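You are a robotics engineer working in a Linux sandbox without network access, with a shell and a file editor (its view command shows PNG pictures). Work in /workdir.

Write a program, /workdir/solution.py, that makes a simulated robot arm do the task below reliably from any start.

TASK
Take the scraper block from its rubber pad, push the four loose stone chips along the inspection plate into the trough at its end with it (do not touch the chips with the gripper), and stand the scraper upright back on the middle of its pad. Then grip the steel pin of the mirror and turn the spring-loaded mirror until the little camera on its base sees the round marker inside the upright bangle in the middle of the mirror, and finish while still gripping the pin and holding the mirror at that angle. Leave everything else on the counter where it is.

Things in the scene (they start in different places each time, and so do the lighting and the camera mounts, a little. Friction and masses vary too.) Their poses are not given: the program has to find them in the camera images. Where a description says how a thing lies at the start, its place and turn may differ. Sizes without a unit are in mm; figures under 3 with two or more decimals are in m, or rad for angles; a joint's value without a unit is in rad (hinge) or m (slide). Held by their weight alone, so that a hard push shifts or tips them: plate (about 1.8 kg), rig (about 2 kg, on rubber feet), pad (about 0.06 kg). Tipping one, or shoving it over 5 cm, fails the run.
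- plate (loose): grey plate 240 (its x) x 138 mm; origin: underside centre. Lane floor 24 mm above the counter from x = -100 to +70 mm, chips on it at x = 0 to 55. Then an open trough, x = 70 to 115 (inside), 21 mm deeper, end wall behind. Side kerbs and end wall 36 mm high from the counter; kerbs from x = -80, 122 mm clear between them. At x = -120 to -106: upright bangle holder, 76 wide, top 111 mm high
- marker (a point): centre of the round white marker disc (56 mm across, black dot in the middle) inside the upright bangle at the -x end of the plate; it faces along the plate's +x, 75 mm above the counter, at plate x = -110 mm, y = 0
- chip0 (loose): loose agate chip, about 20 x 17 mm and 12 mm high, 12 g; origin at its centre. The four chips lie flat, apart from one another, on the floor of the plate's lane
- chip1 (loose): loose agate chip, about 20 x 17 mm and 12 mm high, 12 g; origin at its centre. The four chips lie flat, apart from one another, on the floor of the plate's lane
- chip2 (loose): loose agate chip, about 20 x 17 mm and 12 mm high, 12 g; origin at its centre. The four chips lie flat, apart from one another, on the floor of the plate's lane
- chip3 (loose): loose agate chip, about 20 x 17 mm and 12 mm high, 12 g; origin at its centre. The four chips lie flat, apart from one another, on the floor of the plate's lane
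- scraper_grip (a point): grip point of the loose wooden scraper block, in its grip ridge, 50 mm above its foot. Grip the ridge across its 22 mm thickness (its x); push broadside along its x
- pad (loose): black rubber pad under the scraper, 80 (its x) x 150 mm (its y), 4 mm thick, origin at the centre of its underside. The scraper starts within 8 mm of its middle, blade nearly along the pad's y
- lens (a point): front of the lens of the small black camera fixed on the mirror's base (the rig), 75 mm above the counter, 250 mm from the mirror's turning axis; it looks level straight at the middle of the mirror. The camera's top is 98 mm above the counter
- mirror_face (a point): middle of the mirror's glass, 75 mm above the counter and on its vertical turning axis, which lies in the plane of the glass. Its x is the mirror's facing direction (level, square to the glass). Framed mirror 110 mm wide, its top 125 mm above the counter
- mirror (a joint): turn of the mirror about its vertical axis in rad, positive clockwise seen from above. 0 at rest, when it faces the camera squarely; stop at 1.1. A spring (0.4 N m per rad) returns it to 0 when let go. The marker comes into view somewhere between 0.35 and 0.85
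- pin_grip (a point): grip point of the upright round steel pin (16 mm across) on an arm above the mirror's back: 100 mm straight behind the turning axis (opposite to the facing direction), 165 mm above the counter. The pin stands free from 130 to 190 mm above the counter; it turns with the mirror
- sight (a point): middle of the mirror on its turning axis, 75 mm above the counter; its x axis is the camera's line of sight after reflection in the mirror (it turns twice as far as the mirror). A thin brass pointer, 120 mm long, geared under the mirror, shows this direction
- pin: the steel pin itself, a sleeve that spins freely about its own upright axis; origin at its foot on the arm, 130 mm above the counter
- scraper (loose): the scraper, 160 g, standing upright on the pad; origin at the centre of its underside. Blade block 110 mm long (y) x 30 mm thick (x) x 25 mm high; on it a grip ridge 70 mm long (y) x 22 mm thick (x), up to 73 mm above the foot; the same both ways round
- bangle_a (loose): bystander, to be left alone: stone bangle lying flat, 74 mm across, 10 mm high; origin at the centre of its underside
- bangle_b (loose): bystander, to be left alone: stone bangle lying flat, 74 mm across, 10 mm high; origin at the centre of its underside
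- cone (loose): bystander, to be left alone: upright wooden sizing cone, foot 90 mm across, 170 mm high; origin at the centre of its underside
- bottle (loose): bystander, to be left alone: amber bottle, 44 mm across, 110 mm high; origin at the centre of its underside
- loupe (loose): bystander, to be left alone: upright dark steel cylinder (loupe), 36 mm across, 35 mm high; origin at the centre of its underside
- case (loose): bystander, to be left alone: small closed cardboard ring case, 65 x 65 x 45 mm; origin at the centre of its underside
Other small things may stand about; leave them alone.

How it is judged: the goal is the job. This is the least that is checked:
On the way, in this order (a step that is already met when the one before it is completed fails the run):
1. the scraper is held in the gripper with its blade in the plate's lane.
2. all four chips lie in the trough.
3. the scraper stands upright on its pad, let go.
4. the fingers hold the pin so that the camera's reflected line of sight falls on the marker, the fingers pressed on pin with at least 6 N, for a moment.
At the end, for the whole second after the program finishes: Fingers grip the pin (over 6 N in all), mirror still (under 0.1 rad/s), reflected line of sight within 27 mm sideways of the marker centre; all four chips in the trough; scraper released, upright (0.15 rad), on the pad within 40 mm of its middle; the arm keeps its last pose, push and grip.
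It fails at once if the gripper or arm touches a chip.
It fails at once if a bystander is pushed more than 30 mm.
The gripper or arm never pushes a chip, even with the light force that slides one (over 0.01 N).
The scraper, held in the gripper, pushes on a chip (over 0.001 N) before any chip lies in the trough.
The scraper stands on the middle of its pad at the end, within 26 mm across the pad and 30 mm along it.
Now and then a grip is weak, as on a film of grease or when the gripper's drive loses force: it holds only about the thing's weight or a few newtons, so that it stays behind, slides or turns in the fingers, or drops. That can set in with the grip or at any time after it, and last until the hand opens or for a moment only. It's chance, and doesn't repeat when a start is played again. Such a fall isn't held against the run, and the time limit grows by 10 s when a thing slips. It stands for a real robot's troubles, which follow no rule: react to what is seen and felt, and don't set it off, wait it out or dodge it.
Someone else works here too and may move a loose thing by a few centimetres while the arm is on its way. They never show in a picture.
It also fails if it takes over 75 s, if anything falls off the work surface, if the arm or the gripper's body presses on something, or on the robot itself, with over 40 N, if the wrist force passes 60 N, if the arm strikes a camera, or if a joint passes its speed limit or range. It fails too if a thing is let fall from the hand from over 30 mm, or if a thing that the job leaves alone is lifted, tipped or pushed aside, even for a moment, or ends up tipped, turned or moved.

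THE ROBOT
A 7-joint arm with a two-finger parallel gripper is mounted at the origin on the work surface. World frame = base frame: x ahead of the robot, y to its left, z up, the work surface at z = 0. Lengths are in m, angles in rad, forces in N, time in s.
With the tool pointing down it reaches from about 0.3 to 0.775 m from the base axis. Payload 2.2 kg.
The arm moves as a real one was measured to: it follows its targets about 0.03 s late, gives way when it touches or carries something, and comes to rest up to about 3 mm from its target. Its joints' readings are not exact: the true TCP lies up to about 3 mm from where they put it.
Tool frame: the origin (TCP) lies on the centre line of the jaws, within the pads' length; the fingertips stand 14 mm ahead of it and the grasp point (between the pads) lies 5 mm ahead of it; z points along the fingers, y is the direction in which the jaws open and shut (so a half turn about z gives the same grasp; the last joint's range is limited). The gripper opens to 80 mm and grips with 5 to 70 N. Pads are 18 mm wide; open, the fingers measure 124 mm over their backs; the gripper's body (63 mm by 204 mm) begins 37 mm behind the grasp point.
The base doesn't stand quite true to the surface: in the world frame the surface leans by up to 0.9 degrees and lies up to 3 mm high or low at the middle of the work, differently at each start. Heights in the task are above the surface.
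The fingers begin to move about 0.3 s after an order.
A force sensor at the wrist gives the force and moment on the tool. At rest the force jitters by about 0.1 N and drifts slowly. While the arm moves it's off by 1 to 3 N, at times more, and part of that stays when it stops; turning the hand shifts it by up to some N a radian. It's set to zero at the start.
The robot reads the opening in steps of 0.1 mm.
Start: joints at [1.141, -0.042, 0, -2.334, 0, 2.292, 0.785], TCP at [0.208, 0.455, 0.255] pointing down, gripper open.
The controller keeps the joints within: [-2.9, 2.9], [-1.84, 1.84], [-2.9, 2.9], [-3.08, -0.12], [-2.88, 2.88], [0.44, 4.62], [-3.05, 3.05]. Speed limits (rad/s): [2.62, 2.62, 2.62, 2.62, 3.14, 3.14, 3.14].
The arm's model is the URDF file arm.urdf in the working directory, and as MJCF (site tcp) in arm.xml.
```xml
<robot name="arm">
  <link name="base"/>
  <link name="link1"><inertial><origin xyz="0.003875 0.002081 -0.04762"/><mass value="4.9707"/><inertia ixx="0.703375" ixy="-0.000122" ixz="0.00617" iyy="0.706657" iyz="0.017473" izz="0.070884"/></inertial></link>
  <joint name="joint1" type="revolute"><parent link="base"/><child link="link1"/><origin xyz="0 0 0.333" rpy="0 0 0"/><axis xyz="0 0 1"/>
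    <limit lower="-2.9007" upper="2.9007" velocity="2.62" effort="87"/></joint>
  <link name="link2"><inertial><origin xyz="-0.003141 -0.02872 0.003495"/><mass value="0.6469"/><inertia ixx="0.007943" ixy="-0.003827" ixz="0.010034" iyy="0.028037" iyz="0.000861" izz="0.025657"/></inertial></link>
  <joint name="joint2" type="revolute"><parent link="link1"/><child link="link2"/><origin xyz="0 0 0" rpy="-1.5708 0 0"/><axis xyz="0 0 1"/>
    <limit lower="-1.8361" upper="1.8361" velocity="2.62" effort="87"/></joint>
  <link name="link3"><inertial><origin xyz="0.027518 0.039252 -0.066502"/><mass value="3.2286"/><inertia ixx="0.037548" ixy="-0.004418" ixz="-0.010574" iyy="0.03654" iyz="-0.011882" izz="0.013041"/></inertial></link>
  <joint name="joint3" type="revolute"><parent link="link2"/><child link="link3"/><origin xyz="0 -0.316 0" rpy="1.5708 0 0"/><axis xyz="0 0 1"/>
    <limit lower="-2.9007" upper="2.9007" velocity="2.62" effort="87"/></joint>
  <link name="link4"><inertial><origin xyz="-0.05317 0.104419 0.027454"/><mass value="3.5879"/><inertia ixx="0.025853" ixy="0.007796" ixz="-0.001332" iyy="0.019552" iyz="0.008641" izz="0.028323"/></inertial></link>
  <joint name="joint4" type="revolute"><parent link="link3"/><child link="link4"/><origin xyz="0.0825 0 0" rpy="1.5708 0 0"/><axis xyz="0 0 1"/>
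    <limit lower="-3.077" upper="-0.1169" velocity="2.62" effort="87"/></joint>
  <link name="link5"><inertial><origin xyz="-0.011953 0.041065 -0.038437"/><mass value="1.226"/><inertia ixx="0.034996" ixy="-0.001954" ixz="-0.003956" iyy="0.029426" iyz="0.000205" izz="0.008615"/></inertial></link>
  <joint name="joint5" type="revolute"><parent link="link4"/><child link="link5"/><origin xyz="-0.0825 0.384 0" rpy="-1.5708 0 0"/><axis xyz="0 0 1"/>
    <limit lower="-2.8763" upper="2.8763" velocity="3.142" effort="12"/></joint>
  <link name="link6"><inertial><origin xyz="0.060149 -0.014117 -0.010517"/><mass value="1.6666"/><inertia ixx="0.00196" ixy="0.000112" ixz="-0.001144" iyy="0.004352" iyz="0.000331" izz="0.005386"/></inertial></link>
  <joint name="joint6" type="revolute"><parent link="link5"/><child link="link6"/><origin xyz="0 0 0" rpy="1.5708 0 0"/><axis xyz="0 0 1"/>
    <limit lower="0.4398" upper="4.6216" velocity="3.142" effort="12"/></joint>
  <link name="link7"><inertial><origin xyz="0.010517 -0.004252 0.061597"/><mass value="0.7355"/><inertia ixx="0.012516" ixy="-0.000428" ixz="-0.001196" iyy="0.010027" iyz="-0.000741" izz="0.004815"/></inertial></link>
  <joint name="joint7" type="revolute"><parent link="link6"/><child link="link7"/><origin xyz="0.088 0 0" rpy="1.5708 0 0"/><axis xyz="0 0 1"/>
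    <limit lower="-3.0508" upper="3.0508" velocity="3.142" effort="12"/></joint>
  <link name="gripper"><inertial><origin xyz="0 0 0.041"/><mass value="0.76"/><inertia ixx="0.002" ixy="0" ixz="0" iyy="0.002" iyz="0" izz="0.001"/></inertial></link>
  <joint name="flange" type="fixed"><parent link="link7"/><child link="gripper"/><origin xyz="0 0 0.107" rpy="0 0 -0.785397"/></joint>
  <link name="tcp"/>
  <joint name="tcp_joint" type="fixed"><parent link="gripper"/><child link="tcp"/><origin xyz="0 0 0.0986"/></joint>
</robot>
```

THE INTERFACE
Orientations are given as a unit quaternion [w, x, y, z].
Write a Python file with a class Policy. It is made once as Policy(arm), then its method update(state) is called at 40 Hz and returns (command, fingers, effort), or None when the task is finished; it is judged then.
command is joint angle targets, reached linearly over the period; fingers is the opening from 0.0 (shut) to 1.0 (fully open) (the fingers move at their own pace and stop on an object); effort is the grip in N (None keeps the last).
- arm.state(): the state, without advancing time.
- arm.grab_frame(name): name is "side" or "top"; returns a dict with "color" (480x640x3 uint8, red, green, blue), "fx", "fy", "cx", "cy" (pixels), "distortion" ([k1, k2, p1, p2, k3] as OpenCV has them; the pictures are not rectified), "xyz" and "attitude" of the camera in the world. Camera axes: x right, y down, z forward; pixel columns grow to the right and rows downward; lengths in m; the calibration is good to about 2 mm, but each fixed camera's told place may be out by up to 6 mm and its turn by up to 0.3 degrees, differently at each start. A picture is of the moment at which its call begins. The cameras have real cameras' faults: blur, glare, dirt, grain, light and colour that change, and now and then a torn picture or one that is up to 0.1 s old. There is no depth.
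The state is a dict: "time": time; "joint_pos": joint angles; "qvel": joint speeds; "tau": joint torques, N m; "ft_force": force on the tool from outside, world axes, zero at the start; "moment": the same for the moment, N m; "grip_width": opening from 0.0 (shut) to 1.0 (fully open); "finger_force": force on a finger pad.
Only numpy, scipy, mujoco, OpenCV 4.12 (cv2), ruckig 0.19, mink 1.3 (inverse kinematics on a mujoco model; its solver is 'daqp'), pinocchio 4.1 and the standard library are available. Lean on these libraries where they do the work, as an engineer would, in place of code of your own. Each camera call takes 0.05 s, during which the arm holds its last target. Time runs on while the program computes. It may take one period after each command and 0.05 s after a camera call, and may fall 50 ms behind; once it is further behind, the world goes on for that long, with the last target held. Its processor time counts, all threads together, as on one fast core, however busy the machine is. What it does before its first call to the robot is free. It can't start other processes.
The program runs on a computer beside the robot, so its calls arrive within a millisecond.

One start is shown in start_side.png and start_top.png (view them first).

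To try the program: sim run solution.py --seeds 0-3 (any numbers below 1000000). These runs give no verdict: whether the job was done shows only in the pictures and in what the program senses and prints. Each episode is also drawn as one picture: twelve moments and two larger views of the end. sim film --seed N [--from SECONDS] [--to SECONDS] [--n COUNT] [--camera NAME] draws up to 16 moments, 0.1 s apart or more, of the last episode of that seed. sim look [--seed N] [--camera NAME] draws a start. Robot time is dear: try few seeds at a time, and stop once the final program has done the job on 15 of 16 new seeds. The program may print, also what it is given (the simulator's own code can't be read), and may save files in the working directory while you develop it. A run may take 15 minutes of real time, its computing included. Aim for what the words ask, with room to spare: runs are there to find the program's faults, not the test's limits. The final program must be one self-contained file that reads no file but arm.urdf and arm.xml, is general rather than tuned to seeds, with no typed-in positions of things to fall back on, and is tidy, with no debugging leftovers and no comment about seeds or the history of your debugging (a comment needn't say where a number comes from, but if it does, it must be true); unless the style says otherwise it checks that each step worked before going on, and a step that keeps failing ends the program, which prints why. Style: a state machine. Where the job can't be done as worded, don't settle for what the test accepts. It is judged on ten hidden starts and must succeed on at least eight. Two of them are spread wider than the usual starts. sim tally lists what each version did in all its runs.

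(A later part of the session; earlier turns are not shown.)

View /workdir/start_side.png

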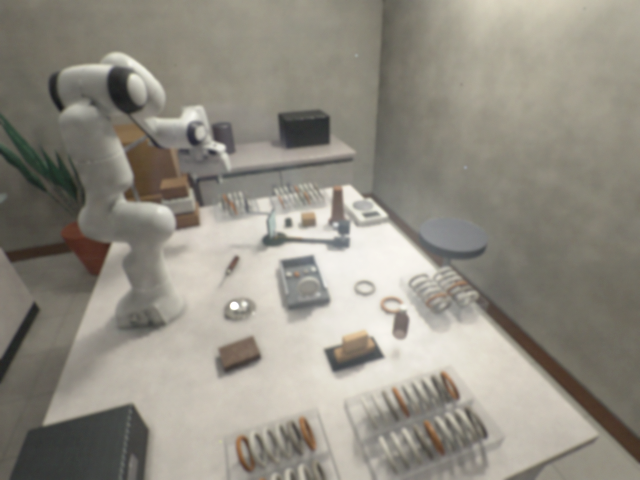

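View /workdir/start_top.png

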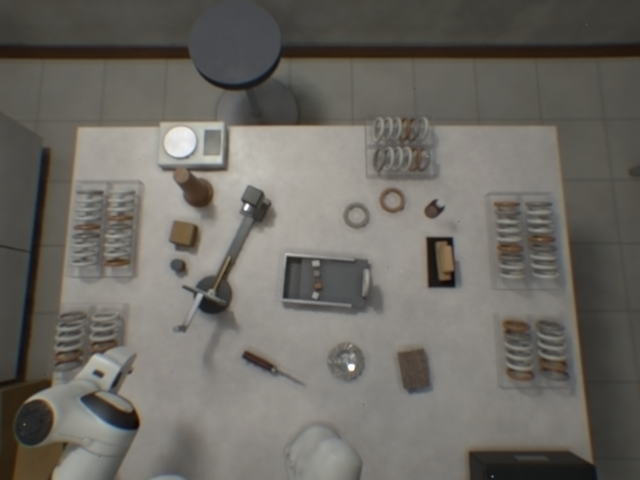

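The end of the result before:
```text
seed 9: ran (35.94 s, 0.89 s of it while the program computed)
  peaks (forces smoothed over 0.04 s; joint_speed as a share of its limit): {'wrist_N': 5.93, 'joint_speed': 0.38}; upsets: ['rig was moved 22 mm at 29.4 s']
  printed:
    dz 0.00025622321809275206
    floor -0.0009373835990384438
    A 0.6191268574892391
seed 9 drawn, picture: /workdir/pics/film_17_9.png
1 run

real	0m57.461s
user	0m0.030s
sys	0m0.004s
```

View /workdir/pics/film_17_9.png

```bash
cd /workdir; python3 -c "import matplotlib" ; cat > dev/p1.py <<'E'
import pickle,numpy as np,cv2
np.set_printoptions(precision=2,suppress=True,linewidth=200)
log,looks=pickle.load(open('data/exp1.pkl','rb'))
for i,(t,s,h,g) in enumerate(log):
    if i%8==0 or (t in('touch','floor') and log[min(i+6,len(log)-1)][0]!=t): print(t,'%.2f'%s['time'],(h[:3,3]*1e3).round(1),((h-g)[:3,3]*1e3).round(1),s['ft_force'],'w%.1f f%.1f'%(s['grip_width']*80,s['finger_force']))
T=[];S=[]
for t,fr,st,h in looks[1:]:
    m=lambda n:np.median([f['color'] for f in fr[n]],0).astype(np.uint8)[...,::-1]
    T.append(cv2.resize(m('top')[140:380,130:490],(660,440),interpolation=cv2.INTER_CUBIC));S.append(cv2.resize(m('side')[170:400,230:395],None,fx=4,fy=4,interpolation=cv2.INTER_CUBIC))
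for n,I in(('a',(0,1,2)),('b',(3,4,6))): cv2.imwrite(f'pics/{n}.png',np.vstack([np.hstack([A[i] for i in I]) for A in(T,S)]))
E
python3 dev/p1.py
```

View /workdir/pics/a.png

View /workdir/pics/b.png

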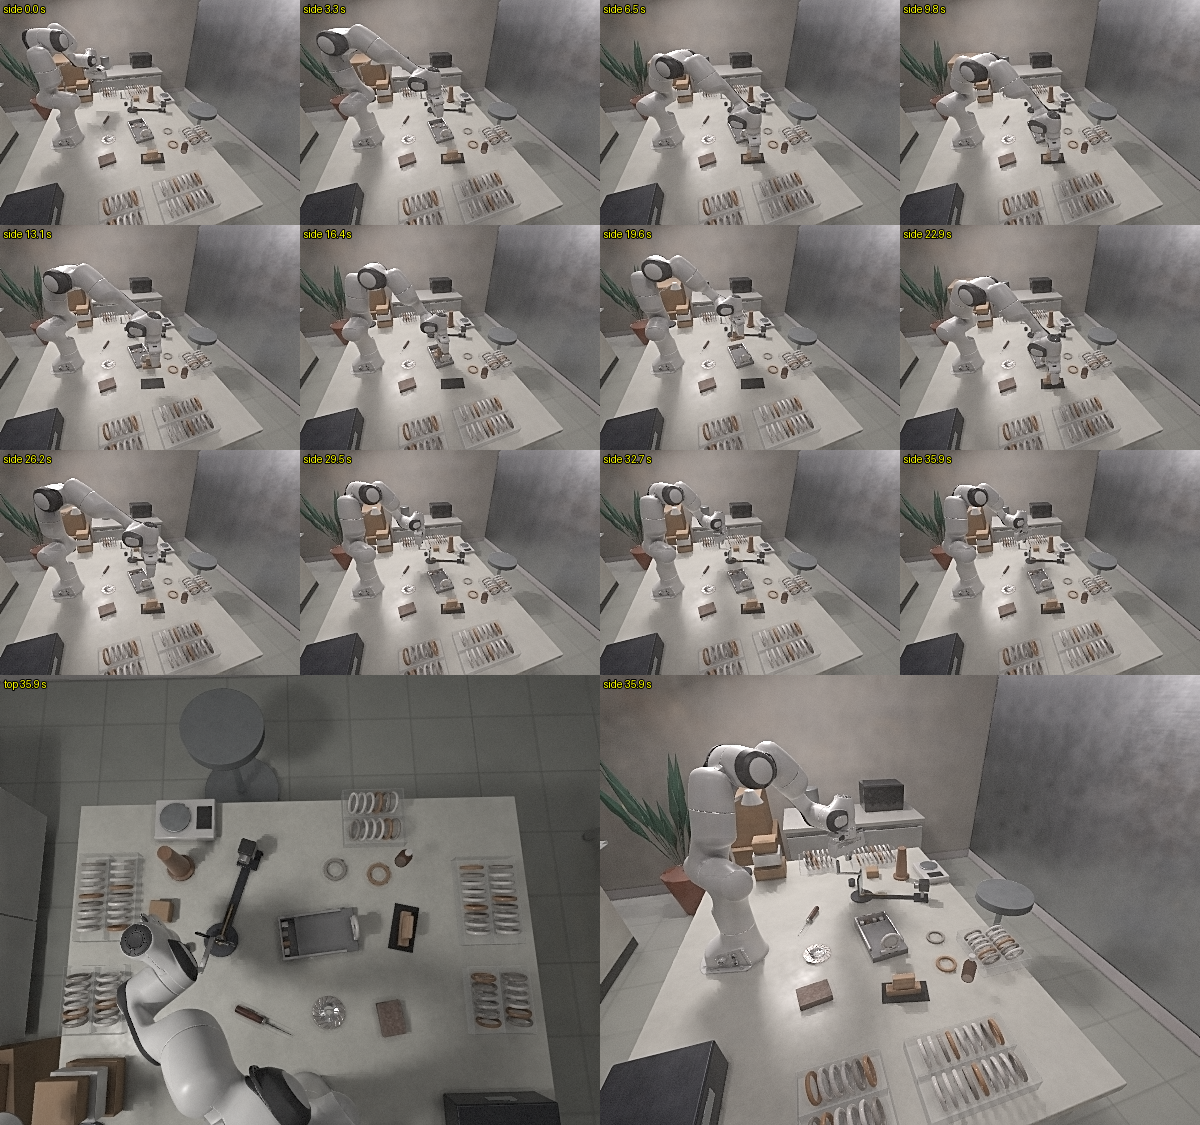

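```text
 0.00 [208.  453.7 249.2] [0. 0. 0.] [0. 0. 0.] w80.0 f0.0
go 1.34 [209.1 451.2 247.9] [-1.4  4.1 -1.3] [-0.18  1.55 -0.24] w80.0 f0.0
go 1.54 [223.7 417.8 248.3] [-1.6 10.5 -1.3] [ 0.1   1.62 -0.36] w76.0 f0.0
go 1.74 [248.2 351.3 249.9] [-1.3  8.3 -0.2] [ 0.12 -1.36 -0.81] w56.9 f0.0
go 1.94 [272.1 286.4 250. ] [-1.8  8.9 -0.7] [-0.67 -0.53 -1.27] w37.2 f0.0
go 2.14 [296.3 220.3 250.5] [-2.2  8.4 -0.7] [ 0.33  1.89 -0.06] w17.3 f0.0
go 2.34 [320.2 154.6 251.1] [-2.8  8.2 -0.7] [ 0.04 -0.53 -0.21] w1.0 f0.0
go 2.54 [343.3  88.4 251.8] [-4.2  7.6 -0.6] [-0.11 -0.46  0.25] w0.4 f0.0
go 2.74 [366.5  22.9 253. ] [-5.6  7.7  0.2] [-0.18 -0.76  0.65] w0.4 f0.0
go 2.94 [391.3 -42.5 252.9] [-5.4  7.8 -0.5] [ 1.17  0.31 -0.27] w0.4 f0.0
go 3.14 [ 415.4 -107.7  253.6] [-5.7  8.1 -0.4] [-0.94 -0.25  0.06] w0.4 f0.0
go 3.34 [ 440.4 -173.2  253.5] [-5.3  8.2 -1. ] [-0.24 -1.13  1.42] w0.4 f0.0
go 3.54 [ 464.5 -238.7  254. ] [-5.7  8.2 -1.1] [-1.5  -2.14 -0.49] w0.4 f0.0
go 3.74 [ 487.4 -300.2  253.8] [-4.1  3.6 -1.7] [-1.21 -2.88 -0.71] w0.4 f0.0
go 3.94 [ 499.3 -327.6  253.9] [-0.5 -1.6 -1.9] [ 0.03 -1.82 -0.39] w0.4 f0.0
go 4.14 [ 500.7 -326.7  254.5] [ 0.7 -0.   0.1] [-0.13  0.01 -0.33] w0.4 f0.0
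go 4.34 [ 498.8 -325.6  237.2] [-1.   1.1 10.3] [-0.85  0.26  2.25] w0.4 f0.0
go 4.54 [ 498.1 -325.6  173.4] [-1.2  1.3  7.7] [-0.84 -0.69  0.27] w0.4 f0.0
go 4.74 [ 497.9 -326.1  115.1] [-0.9  0.9 -0.8] [-0.33 -1.43 -2.2 ] w0.4 f0.0
go 4.94 [ 498.2 -326.3  101.2] [-0.6  0.7 -2.6] [-1.07 -0.22 -0.28] w0.4 f0.0
settle 5.14 [ 498.9 -326.8  102.8] [ 0.2  0.1 -1. ] [-0.88 -0.25 -0.29] w0.4 f0.0
settle 5.34 [ 498.7 -327.2  103.5] [-0.1 -0.2 -0.3] [-0.66 -0.9  -0.5 ] w0.4 f0.0
touch 5.84 [ 498.7 -326.9  103.9] [-0.1  0.   0.3] [-0.58 -0.78 -0.41] w0.4 f0.0
touch 6.04 [ 498.3 -326.7  102.8] [-0.4  0.3  2.2] [-0.37 -0.57  0.01] w0.4 f0.0
touch 6.24 [ 498.  -326.5   99.3] [-0.7  0.5  1.6] [-0.62 -0.88 -0.42] w0.4 f0.0
touch 6.44 [ 497.8 -326.4   96.5] [-0.9  0.6  1.8] [-0.97 -1.04 -0.33] w0.4 f0.0
touch 6.64 [ 497.7 -326.3   93.3] [-1.   0.6  1.7] [-0.79 -0.29 -0.12] w0.4 f0.0
touch 6.84 [ 497.6 -326.3   90.4] [-1.   0.7  1.7] [-0.82 -0.64 -0.16] w0.4 f0.0
touch 6.89 [ 497.6 -326.3   89.6] [-1.   0.7  1.7] [-0.73 -0.82 -0.4 ] w0.4 f0.0
touch 6.92 [ 497.6 -326.3   89.3] [-1.   0.7  1.7] [-0.64 -0.86 -0.19] w0.4 f0.0
touch 6.94 [ 497.6 -326.3   88.9] [-1.   0.7  1.7] [-0.79 -1.33 -0.1 ] w0.4 f0.0
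touch 6.97 [ 497.6 -326.3   88.5] [-1.   0.7  1.7] [-0.74 -0.74 -0.1 ] w0.4 f0.0
touch 6.99 [ 497.6 -326.3   88.1] [-1.   0.7  1.7] [-1.35 -0.84  0.45] w0.4 f0.3
touch 7.02 [ 497.7 -326.4   88. ] [-0.9  0.6  2. ] [-4.11  0.55  5.17] w0.4 f2.8
up 7.04 [ 497.7 -326.5   88.1] [-0.9  0.5  2. ] [-1.67 -0.57  1.65] w0.4 f0.7
up 7.24 [ 499.  -327.2   91.2] [ 0.3 -0.3 -4.5] [-0.69 -0.43 -2.12] w0.4 f0.0
up 7.44 [ 499.2 -327.4  104.9] [ 0.5 -0.4  3.9] [-1.06 -0.58  1.03] w0.4 f0.0
up 7.64 [ 498.2 -326.7  101.4] [-0.5  0.3  0.4] [-0.68 -0.72 -0.66] w0.4 f0.0
up 7.84 [ 498.4 -326.8  101.5] [-0.4  0.2  0.5] [-0.62 -0.71 -0.23] w8.9 f0.0
up 8.04 [ 498.4 -326.8  101.5] [-0.4  0.2  0.5] [-0.66 -0.63 -0.17] w28.4 f0.0
up 8.24 [ 498.4 -326.8  101.5] [-0.4  0.2  0.5] [-0.52 -0.26 -0.15] w48.3 f0.0
down 8.44 [ 498.4 -326.8  101.5] [-0.4  0.2  0.5] [-0.75 -0.78 -0.33] w59.7 f0.0
down 8.64 [ 497.8 -326.4   96.5] [-0.9  0.6  8.5] [-0.97 -0.3   1.61] w59.9 f0.0
down 8.84 [ 496.8 -325.8   64.5] [-1.7  1.2 -1.1] [-0.67 -0.4  -2.42] w59.9 f0.0
down 9.04 [ 499.  -327.5   64.4] [ 0.6 -0.4  0.4] [-0.89 -1.3  -0.35] w59.9 f0.0
down 9.24 [ 497.8 -326.6   64.1] [-0.7  0.4  0.1] [-0.89 -0.56 -0.24] w59.9 f0.0
down 9.44 [ 498.4 -327.    63.7] [-0.1  0.  -0.3] [-0.84 -0.84 -0.37] w59.9 f0.0
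close 9.64 [ 498.4 -327.    63.7] [-0.1  0.  -0.3] [-1.01 -0.58 -0.31] w59.9 f0.0
close 9.84 [ 498.4 -327.    63.7] [-0.1  0.  -0.3] [-0.97 -0.75 -0.29] w56.0 f0.0
close 10.04 [ 498.4 -327.    63.7] [-0.1  0.  -0.3] [-0.72 -0.53 -0.24] w37.0 f0.0
close 10.24 [ 498.4 -327.4   63.8] [-0.1 -0.4 -0.2] [-0.86 -1.    0.06] w22.4 f37.9
close 10.44 [ 498.4 -327.4   63.8] [-0.  -0.4 -0.2] [-1.01 -1.    0.31] w22.4 f37.8
close 10.64 [ 498.4 -327.4   63.8] [-0.  -0.4 -0.2] [-1.03 -1.24  0.34] w22.4 f37.8
lift 10.84 [ 498.8 -327.5   64.9] [ 0.3 -0.5 -6.1] [-0.73 -0.56 -3.43] w22.4 f37.8
lift 11.04 [ 500.4 -328.5   95. ] [ 1.7 -1.5 -5.8] [-0.65 -0.3  -2.4 ] w22.4 f37.8
lift 11.24 [ 498.7 -327.1  114.2] [-0.2 -0.1  3.2] [-0.21 -1.1  -1.07] w22.4 f37.8
lift 11.44 [ 498.5 -326.9  108.6] [-0.3  0.  -2.4] [-0.92 -0.61 -2.2 ] w22.4 f37.8
lift 11.64 [ 498.8 -327.1  111.8] [-0.  -0.2  0.8] [-1.16 -0.92 -2.13] w22.4 f37.8
carry 12.14 [ 498.6 -326.9  111.5] [-0.2  0.1  0.4] [-0.59 -1.19 -2.24] w22.4 f37.8
carry 12.34 [ 499.5 -327.5  119.2] [  0.5  -0.6 -10.1] [-0.78 -0.21 -4.79] w22.4 f37.8
carry 12.54 [ 500.1 -327.6  169.5] [ 0.7 -0.8 -4.1] [-0.02 -1.13 -1.06] w22.4 f37.8
carry 12.74 [ 498.9 -326.5  198.6] [-0.6  0.3  3.1] [-0.74 -1.   -0.42] w22.4 f37.8
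carry 12.94 [ 498.7 -325.9  195.3] [-0.8 -1.7 -0.6] [-1.3  -1.65 -1.97] w22.4 f37.8
carry 13.14 [ 500.2 -302.1  194.5] [  1.4 -10.4  -0.9] [-2.09 -3.22 -2.27] w22.4 f37.9
carry 13.34 [ 499.7 -234.4  194.1] [ 2.4 -8.2  0.1] [-0.7  -1.99 -2.43] w22.4 f37.8
carry 13.54 [ 497.1 -163.7  192.6] [ 1.3 -7.5 -0.1] [-0.72 -0.24 -1.86] w22.4 f37.8
carry 13.74 [ 495.3 -101.1  191.4] [ 0.8 -0.3 -0.3] [ 0.05  2.41 -2.5 ] w22.4 f37.8
carry 13.94 [494.1 -81.5 190.9] [-0.   1.9 -0.5] [-0.4   0.31 -2.56] w22.4 f37.8
carry 14.14 [493.5 -83.6 190.3] [-0.6 -0.3  3.4] [-0.52 -0.49 -0.71] w22.4 f37.8
carry 14.34 [491.7 -83.1 161.7] [-2.   0.2  9.9] [-0.   -0.98 -0.71] w22.4 f37.8
carry 14.54 [492.2 -83.  114.4] [-1.3  0.4 -1.8] [ 0.43 -0.1  -4.75] w22.4 f37.8
carry 14.74 [493.7 -83.2 110.2] [ 0.3  0.2 -1.1] [-0.37 -0.97 -1.84] w22.4 f37.8
carry 14.94 [493.4 -83.1 111.3] [-0.1  0.3  0. ] [-0.5  -0.72 -1.87] w22.4 f37.8
carry 15.14 [493.3 -83.5 111.3] [-0.1 -0.   0. ] [-0.46 -0.34 -1.97] w22.4 f37.8
floor 15.64 [493.3 -83.5 111.3] [-0.1 -0.1  1. ] [-0.33 -0.81 -1.53] w22.4 f37.8
floor 15.84 [492.7 -83.4 107.5] [-0.7  0.   1.2] [-0.62 -0.81 -1.97] w22.4 f37.8
floor 16.04 [492.7 -83.4 103.3] [-0.7  0.1  1. ] [-0.8  -1.06 -2.01] w22.4 f37.8
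floor 16.24 [492.5 -83.3  99.4] [-0.9  0.1  1.1] [-0.83 -0.56 -2.04] w22.4 f37.8
floor 16.44 [492.3 -83.3  95.3] [-1.   0.1  1. ] [-0.59 -0.65 -1.8 ] w22.4 f37.8
floor 16.64 [492.3 -83.3  91.4] [-0.9  0.1  1.1] [-0.91 -0.96 -2.25] w22.4 f37.8
floor 16.84 [492.3 -83.3  87.4] [-0.9  0.1  1. ] [-0.84 -0.9  -1.76] w22.4 f37.8
floor 16.97 [492.3 -83.4  84.9] [-0.9  0.1  1.1] [-0.72 -0.87 -2.22] w22.4 f37.8
floor 16.99 [492.3 -83.4  84.4] [-0.9  0.1  1.1] [-0.85 -1.33 -2.22] w22.4 f37.8
floor 17.02 [492.3 -83.4  83.9] [-0.9  0.1  1.1] [-0.79 -0.95 -2.1 ] w22.4 f37.8
floor 17.04 [492.3 -83.4  83.4] [-0.9  0.1  1.1] [-0.84 -1.27 -2.3 ] w22.4 f37.8
floor 17.07 [492.3 -83.4  82.9] [-0.9  0.1  1.1] [-0.95 -0.94 -2.08] w22.4 f37.8
floor 17.09 [492.3 -83.4  82.4] [-0.9  0.1  1.1] [-2.9  -1.39  4.62] w22.4 f37.7
sweep 17.24 [493.  -83.7  82.4] [-0.3 -0.2 -1.6] [-0.59 -0.95 -2.63] w22.2 f38.1
sweep 17.44 [493.6 -83.8  85.2] [ 0.4 -0.9 -0.2] [-0.56 -0.87 -1.38] w22.2 f38.1
sweep 17.64 [492.7 -75.1  84.3] [ 0.8 -4.3 -1.1] [-0.17 -1.51 -2.01] w22.2 f38.1
sweep 17.84 [491.2 -58.7  84.9] [ 0.9 -1.8 -0.5] [-0.56 -0.59 -2.29] w22.2 f38.1
sweep 18.04 [489.6 -46.1  84.6] [ 0.8 -3.1 -0.8] [-0.29 -1.39 -2.13] w22.2 f38.1
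sweep 18.24 [488.1 -31.5  84.7] [ 0.8 -2.4 -0.6] [-0.63 -1.01 -1.59] w22.2 f38.1
sweep 18.44 [486.6 -18.   84.6] [ 0.8 -2.8 -0.7] [-0.7  -1.41 -1.76] w22.2 f38.1
sweep 18.64 [485.1  -3.8  84.6] [ 0.8 -2.6 -0.7] [-1.2  -1.06 -2.27] w22.2 f38.1
sweep 18.84 [483.6  10.   84.6] [ 0.8 -2.5 -0.7] [-0.58 -1.13 -1.44] w21.8 f38.9
back 19.04 [482.8  17.1  84.7] [ 0.4  1.1 -0.8] [-0.56 -0.66 -2.04] w21.7 f39.6
back 19.24 [484.4  14.7  93.8] [ 1.6  0.4 -9.6] [-1.45 -1.44 -4.84] w21.7 f39.6
back 19.44 [485.6  10.6 145.4] [ 1.9  0.9 -7.5] [-0.46 -0.29 -2.12] w21.7 f39.6
back 19.64 [484.    6.6 189.3] [-0.4  0.   1.7] [-1.36 -1.03  0.3 ] w21.7 f39.6
back 19.84 [483.6   6.4 191.4] [-0.8  0.3  0.2] [-0.42 -0.55 -2.4 ] w21.7 f39.6
back 20.04 [483.9  -3.8 191.3] [-1.3  8.2 -0.2] [ 0.05  2.3  -2.31] w21.7 f39.6
back 20.24 [485.9 -58.5 192.6] [-1.9  9.7  0.3] [ 0.83  0.   -2.53] w21.7 f39.6
back 20.44 [ 488.6 -130.9  193.1] [-2.4  7.1 -0.2] [-0.04 -0.11 -1.75] w21.7 f39.6
back 20.64 [ 491.6 -199.2  194.3] [-2.5  8.7 -0. ] [ 0.9  -0.79 -1.71] w21.7 f39.6
back 20.84 [ 494.4 -269.   195.1] [-2.9  7.6 -0.2] [ 0.23 -0.14 -2.07] w21.7 f39.6
back 21.04 [ 497.  -320.   195.1] [-2.2 -0.5 -0.7] [-0.98 -3.57 -2.15] w21.7 f39.6
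back 21.24 [ 499.6 -327.4  195.6] [ 0.  -0.6 -0.4] [-0.91 -0.61 -2.47] w21.7 f39.6
back 21.44 [ 499.  -325.9  192.4] [-0.4  0.9  6.5] [-1.57 -0.71 -0.01] w21.7 f39.6
back 21.64 [ 498.  -325.3  150.5] [-1.1  1.6 10.3] [-1.72 -0.2  -1.48] w21.7 f39.6
back 21.84 [ 497.3 -325.6   90.6] [-1.4  1.4  0.1] [-0.48 -0.05 -3.1 ] w21.7 f39.6
back 22.04 [ 498.2 -326.4   73.8] [-0.3  0.6 -2.2] [-1.15 -0.81 -2.46] w21.7 f39.6
back 22.24 [ 499.  -326.9   75.8] [ 0.5  0.1 -0.2] [-1.   -0.68 -2.6 ] w21.7 f39.6
back 22.44 [ 498.5 -327.3   75.7] [-0.  -0.3 -0.3] [-0.69 -0.5  -1.96] w21.7 f39.6
set 22.94 [ 498.6 -327.1   75.9] [ 0.1 -0.1 -0.1] [-0.9  -0.51 -2.07] w21.7 f39.6
set 23.14 [ 497.9 -326.7   74.8] [-0.6  0.3  2.3] [-0.97 -1.1  -1.53] w21.7 f39.6
set 23.34 [ 497.4 -326.3   70. ] [-1.1  0.7  1.5] [-0.58 -0.75 -2.31] w21.7 f39.6
set 23.54 [ 497.2 -326.2   66.3] [-1.2  0.8  1.8] [-0.4  -0.47 -1.8 ] w21.7 f39.6
set 23.74 [ 497.3 -326.5   63.1] [-1.2  0.5  2.1] [-1.4  -0.63 -0.43] w21.7 f39.5
set 23.94 [ 497.4 -326.6   63.1] [-1.   0.5  2.1] [-1.96 -0.63  0.12] w21.7 f39.5
set 24.14 [ 497.6 -326.6   63.2] [-0.8  0.4  2.2] [-0.96 -0.92 -0.51] w30.2 f0.0
set 24.34 [ 497.6 -326.6   63.2] [-0.8  0.4  2.2] [-0.9  -0.99 -0.53] w49.6 f0.0
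set 24.54 [ 497.6 -326.6   63.2] [-0.8  0.4  2.2] [-1.06 -1.   -0.3 ] w59.8 f0.0
topin 24.74 [ 497.6 -326.6   63.2] [-0.8  0.4  2.2] [-0.76 -0.98 -0.57] w59.9 f0.0
topin 24.94 [ 499.2 -327.7   68. ] [ 0.7 -0.6 -6.9] [-1.16 -0.54 -2.9 ] w59.9 f0.0
topin 25.14 [ 501.1 -328.9  117.2] [ 2.1 -1.9 -9.6] [-1.08  0.51 -1.09] w59.9 f0.0
topin 25.34 [ 499.2 -327.4  191.1] [-0.3 -0.6 -5.1] [-1.04 -1.13 -0.39] w59.9 f0.0
topin 25.54 [ 499.  -327.1  246. ] [-1.  -0.4  1.1] [-1.04 -0.64  1.14] w59.9 f0.0
topin 25.74 [ 498.8 -326.9  258.8] [-1.3 -0.3  2.8] [-0.57 -0.92 -0.04] w59.9 f0.0
topin 25.94 [ 498.6 -324.8  256.9] [-0.5 -5.1  1. ] [-0.75 -2.47 -0.66] w59.9 f0.0
topin 26.14 [ 495.4 -289.   256.4] [  2.6 -11.2   0.7] [ 0.28 -3.09 -0.69] w59.9 f0.0
topin 26.34 [ 485.2 -217.8  257. ] [ 2.5 -8.   1.9] [-0.   -0.75  0.44] w59.9 f0.0
topin 26.54 [ 474.2 -149.5  255.7] [ 1.8 -8.9  1.1] [-1.19 -1.68  0.84] w59.9 f0.0
topin 26.74 [463.6 -79.7 255.3] [ 1.5 -8.4  1.1] [-1.21 -0.87 -2.47] w60.1 f0.0
topin 26.94 [452.8 -10.9 254.6] [ 1.  -8.7  1. ] [-1.12 -1.3   0.87] w60.1 f0.0
topin 27.14 [442.1  58.3 254. ] [ 0.7 -8.8  0.9] [-0.42 -1.73 -1.03] w60.1 f0.0
topin 27.34 [429.7 126.9 254.2] [-1.4 -9.5  1.6] [-1.3  -1.13 -1.31] w60.1 f0.0
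topin 27.54 [419.8 195.7 253.4] [-1.1 -9.9  1.3] [-0.81 -1.68 -0.64] w60.1 f0.0
topin 27.74 [409.9 263.7 252.6] [-1.3 -7.1  1. ] [-1.34  0.09 -0.21] w60.1 f0.0
topin 27.94 [404.8 303.4 251.8] [-1.5 -0.3  0.5] [-1.46  0.32 -0.71] w59.9 f0.0
topin 28.14 [405.9 305.5 252.1] [ 0.1 -1.   0.8] [-1.11 -0.94 -0.14] w59.9 f0.0
topin 28.34 [405.5 306.  252.1] [-0.3 -0.6  0.8] [-0.89 -0.79  0.09] w59.9 f0.0
topin 28.54 [405.5 306.  251.2] [-0.3 -0.6 -0.1] [-0.87 -1.07 -0.55] w60.1 f0.0
topin 29.04 [405.9 306.5 251. ] [ 0.1 -0.1  2.3] [-1.17 -0.71  0.23] w60.1 f0.0
topin 29.24 [405.2 306.  227.5] [-0.4 -0.5 10.3] [-1.22 -1.12  1.63] w60.1 f0.0
topin 29.44 [405.2 306.  176.3] [-0.1 -0.4  0.3] [-1.25 -0.68 -1.65] w60.1 f0.0
topin 29.64 [406.2 306.8 164.2] [ 1.1  0.4 -2.1] [-0.76 -1.31 -0.3 ] w60.1 f0.0
topin 29.84 [406.  306.8 166. ] [ 0.9  0.4 -0.4] [-1.17 -0.55 -0.01] w60.1 f0.0
topin 30.04 [405.3 306.5 166.2] [ 0.2  0.1 -0.1] [-0.89 -0.13 -0.14] w60.1 f0.0
pin 30.24 [404.9 306.2 166.5] [-0.2 -0.2  0.2] [-0.91 -0.42 -0.17] w59.9 f0.0
pin 30.44 [404.9 306.2 166.5] [-0.3 -0.2  0.2] [-0.8  -0.36 -0.03] w60.1 f0.0
pin 30.64 [404.9 306.2 166.5] [-0.2 -0.2  0.2] [-0.67 -0.72 -0.29] w44.4 f0.1
pin 30.84 [405.1 305.9 166.5] [-0.  -0.5  0.2] [ 0.08 -1.28 -0.41] w24.5 f0.6
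pin 31.04 [405.9 305.  166.5] [ 0.7 -1.4  0.2] [ 3.01 -2.96 -1.29] w4.8 f3.7
pin 31.24 [405.9 305.1 166.5] [ 0.7 -1.3  0.2] [ 0.56 -1.71 -0.23] w0.4 f0.9
pin 31.44 [405.9 305.1 166.5] [ 0.7 -1.3  0.2] [-0.03 -1.69 -0.24] w0.4 f0.8
turn 31.94 [405.9 305.2 166.5] [ 0.4 -2.1  0.2] [ 0.61 -1.53 -0.32] w0.4 f1.1
turn 32.14 [407.  307.1 166.8] [ 0.1 -3.8  0.5] [ 1.59 -2.19 -1.68] w0.4 f1.5
turn 32.34 [410.6 312.6 166.8] [ 1.  -4.   0.5] [ 2.   -3.29 -1.59] w0.4 f2.0
turn 32.54 [414.8 318.7 166.9] [ 1.4 -4.8  0.7] [ 3.45 -3.99 -1.15] w0.4 f3.2
turn 32.74 [416.2 329.  167. ] [-2.1 -1.8  0.8] [-1.56 -0.88 -0.57] w0.4 f0.0
turn 32.94 [422.  335.9 167. ] [-1.8 -1.8  0.8] [-1.5  -0.89 -0.79] w0.4 f0.0
turn 33.14 [428.2 341.7 166.9] [-1.4 -2.   0.8] [-1.28 -1.27 -0.28] w0.4 f0.0
turn 33.34 [433.4 346.8 166.9] [-1.4 -1.5  0.9] [-1.16 -0.51 -0.21] w0.4 f0.0
turn 33.54 [437.6 350.1 166.8] [-1.  -1.2  0.8] [-1.15 -0.41  0.09] w0.4 f0.0
turn 33.74 [439.6 351.8 166.8] [-0.7 -0.8  0.8] [-1.13 -0.44  0.37] w0.4 f0.0
hold 33.94 [439.7 351.9 166.8] [-0.6 -0.7  0.8] [-1.46 -0.66  0.07] w0.4 f0.0
hold 34.14 [439.7 351.9 166.8] [-0.6 -0.7  0.8] [-1.51 -0.66 -0.15] w0.4 f0.0
Traceback (most recent call last):
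  File "<string>", line 1, in <module>
    import matplotlib
ModuleNotFoundError: No module named 'matplotlib'
```

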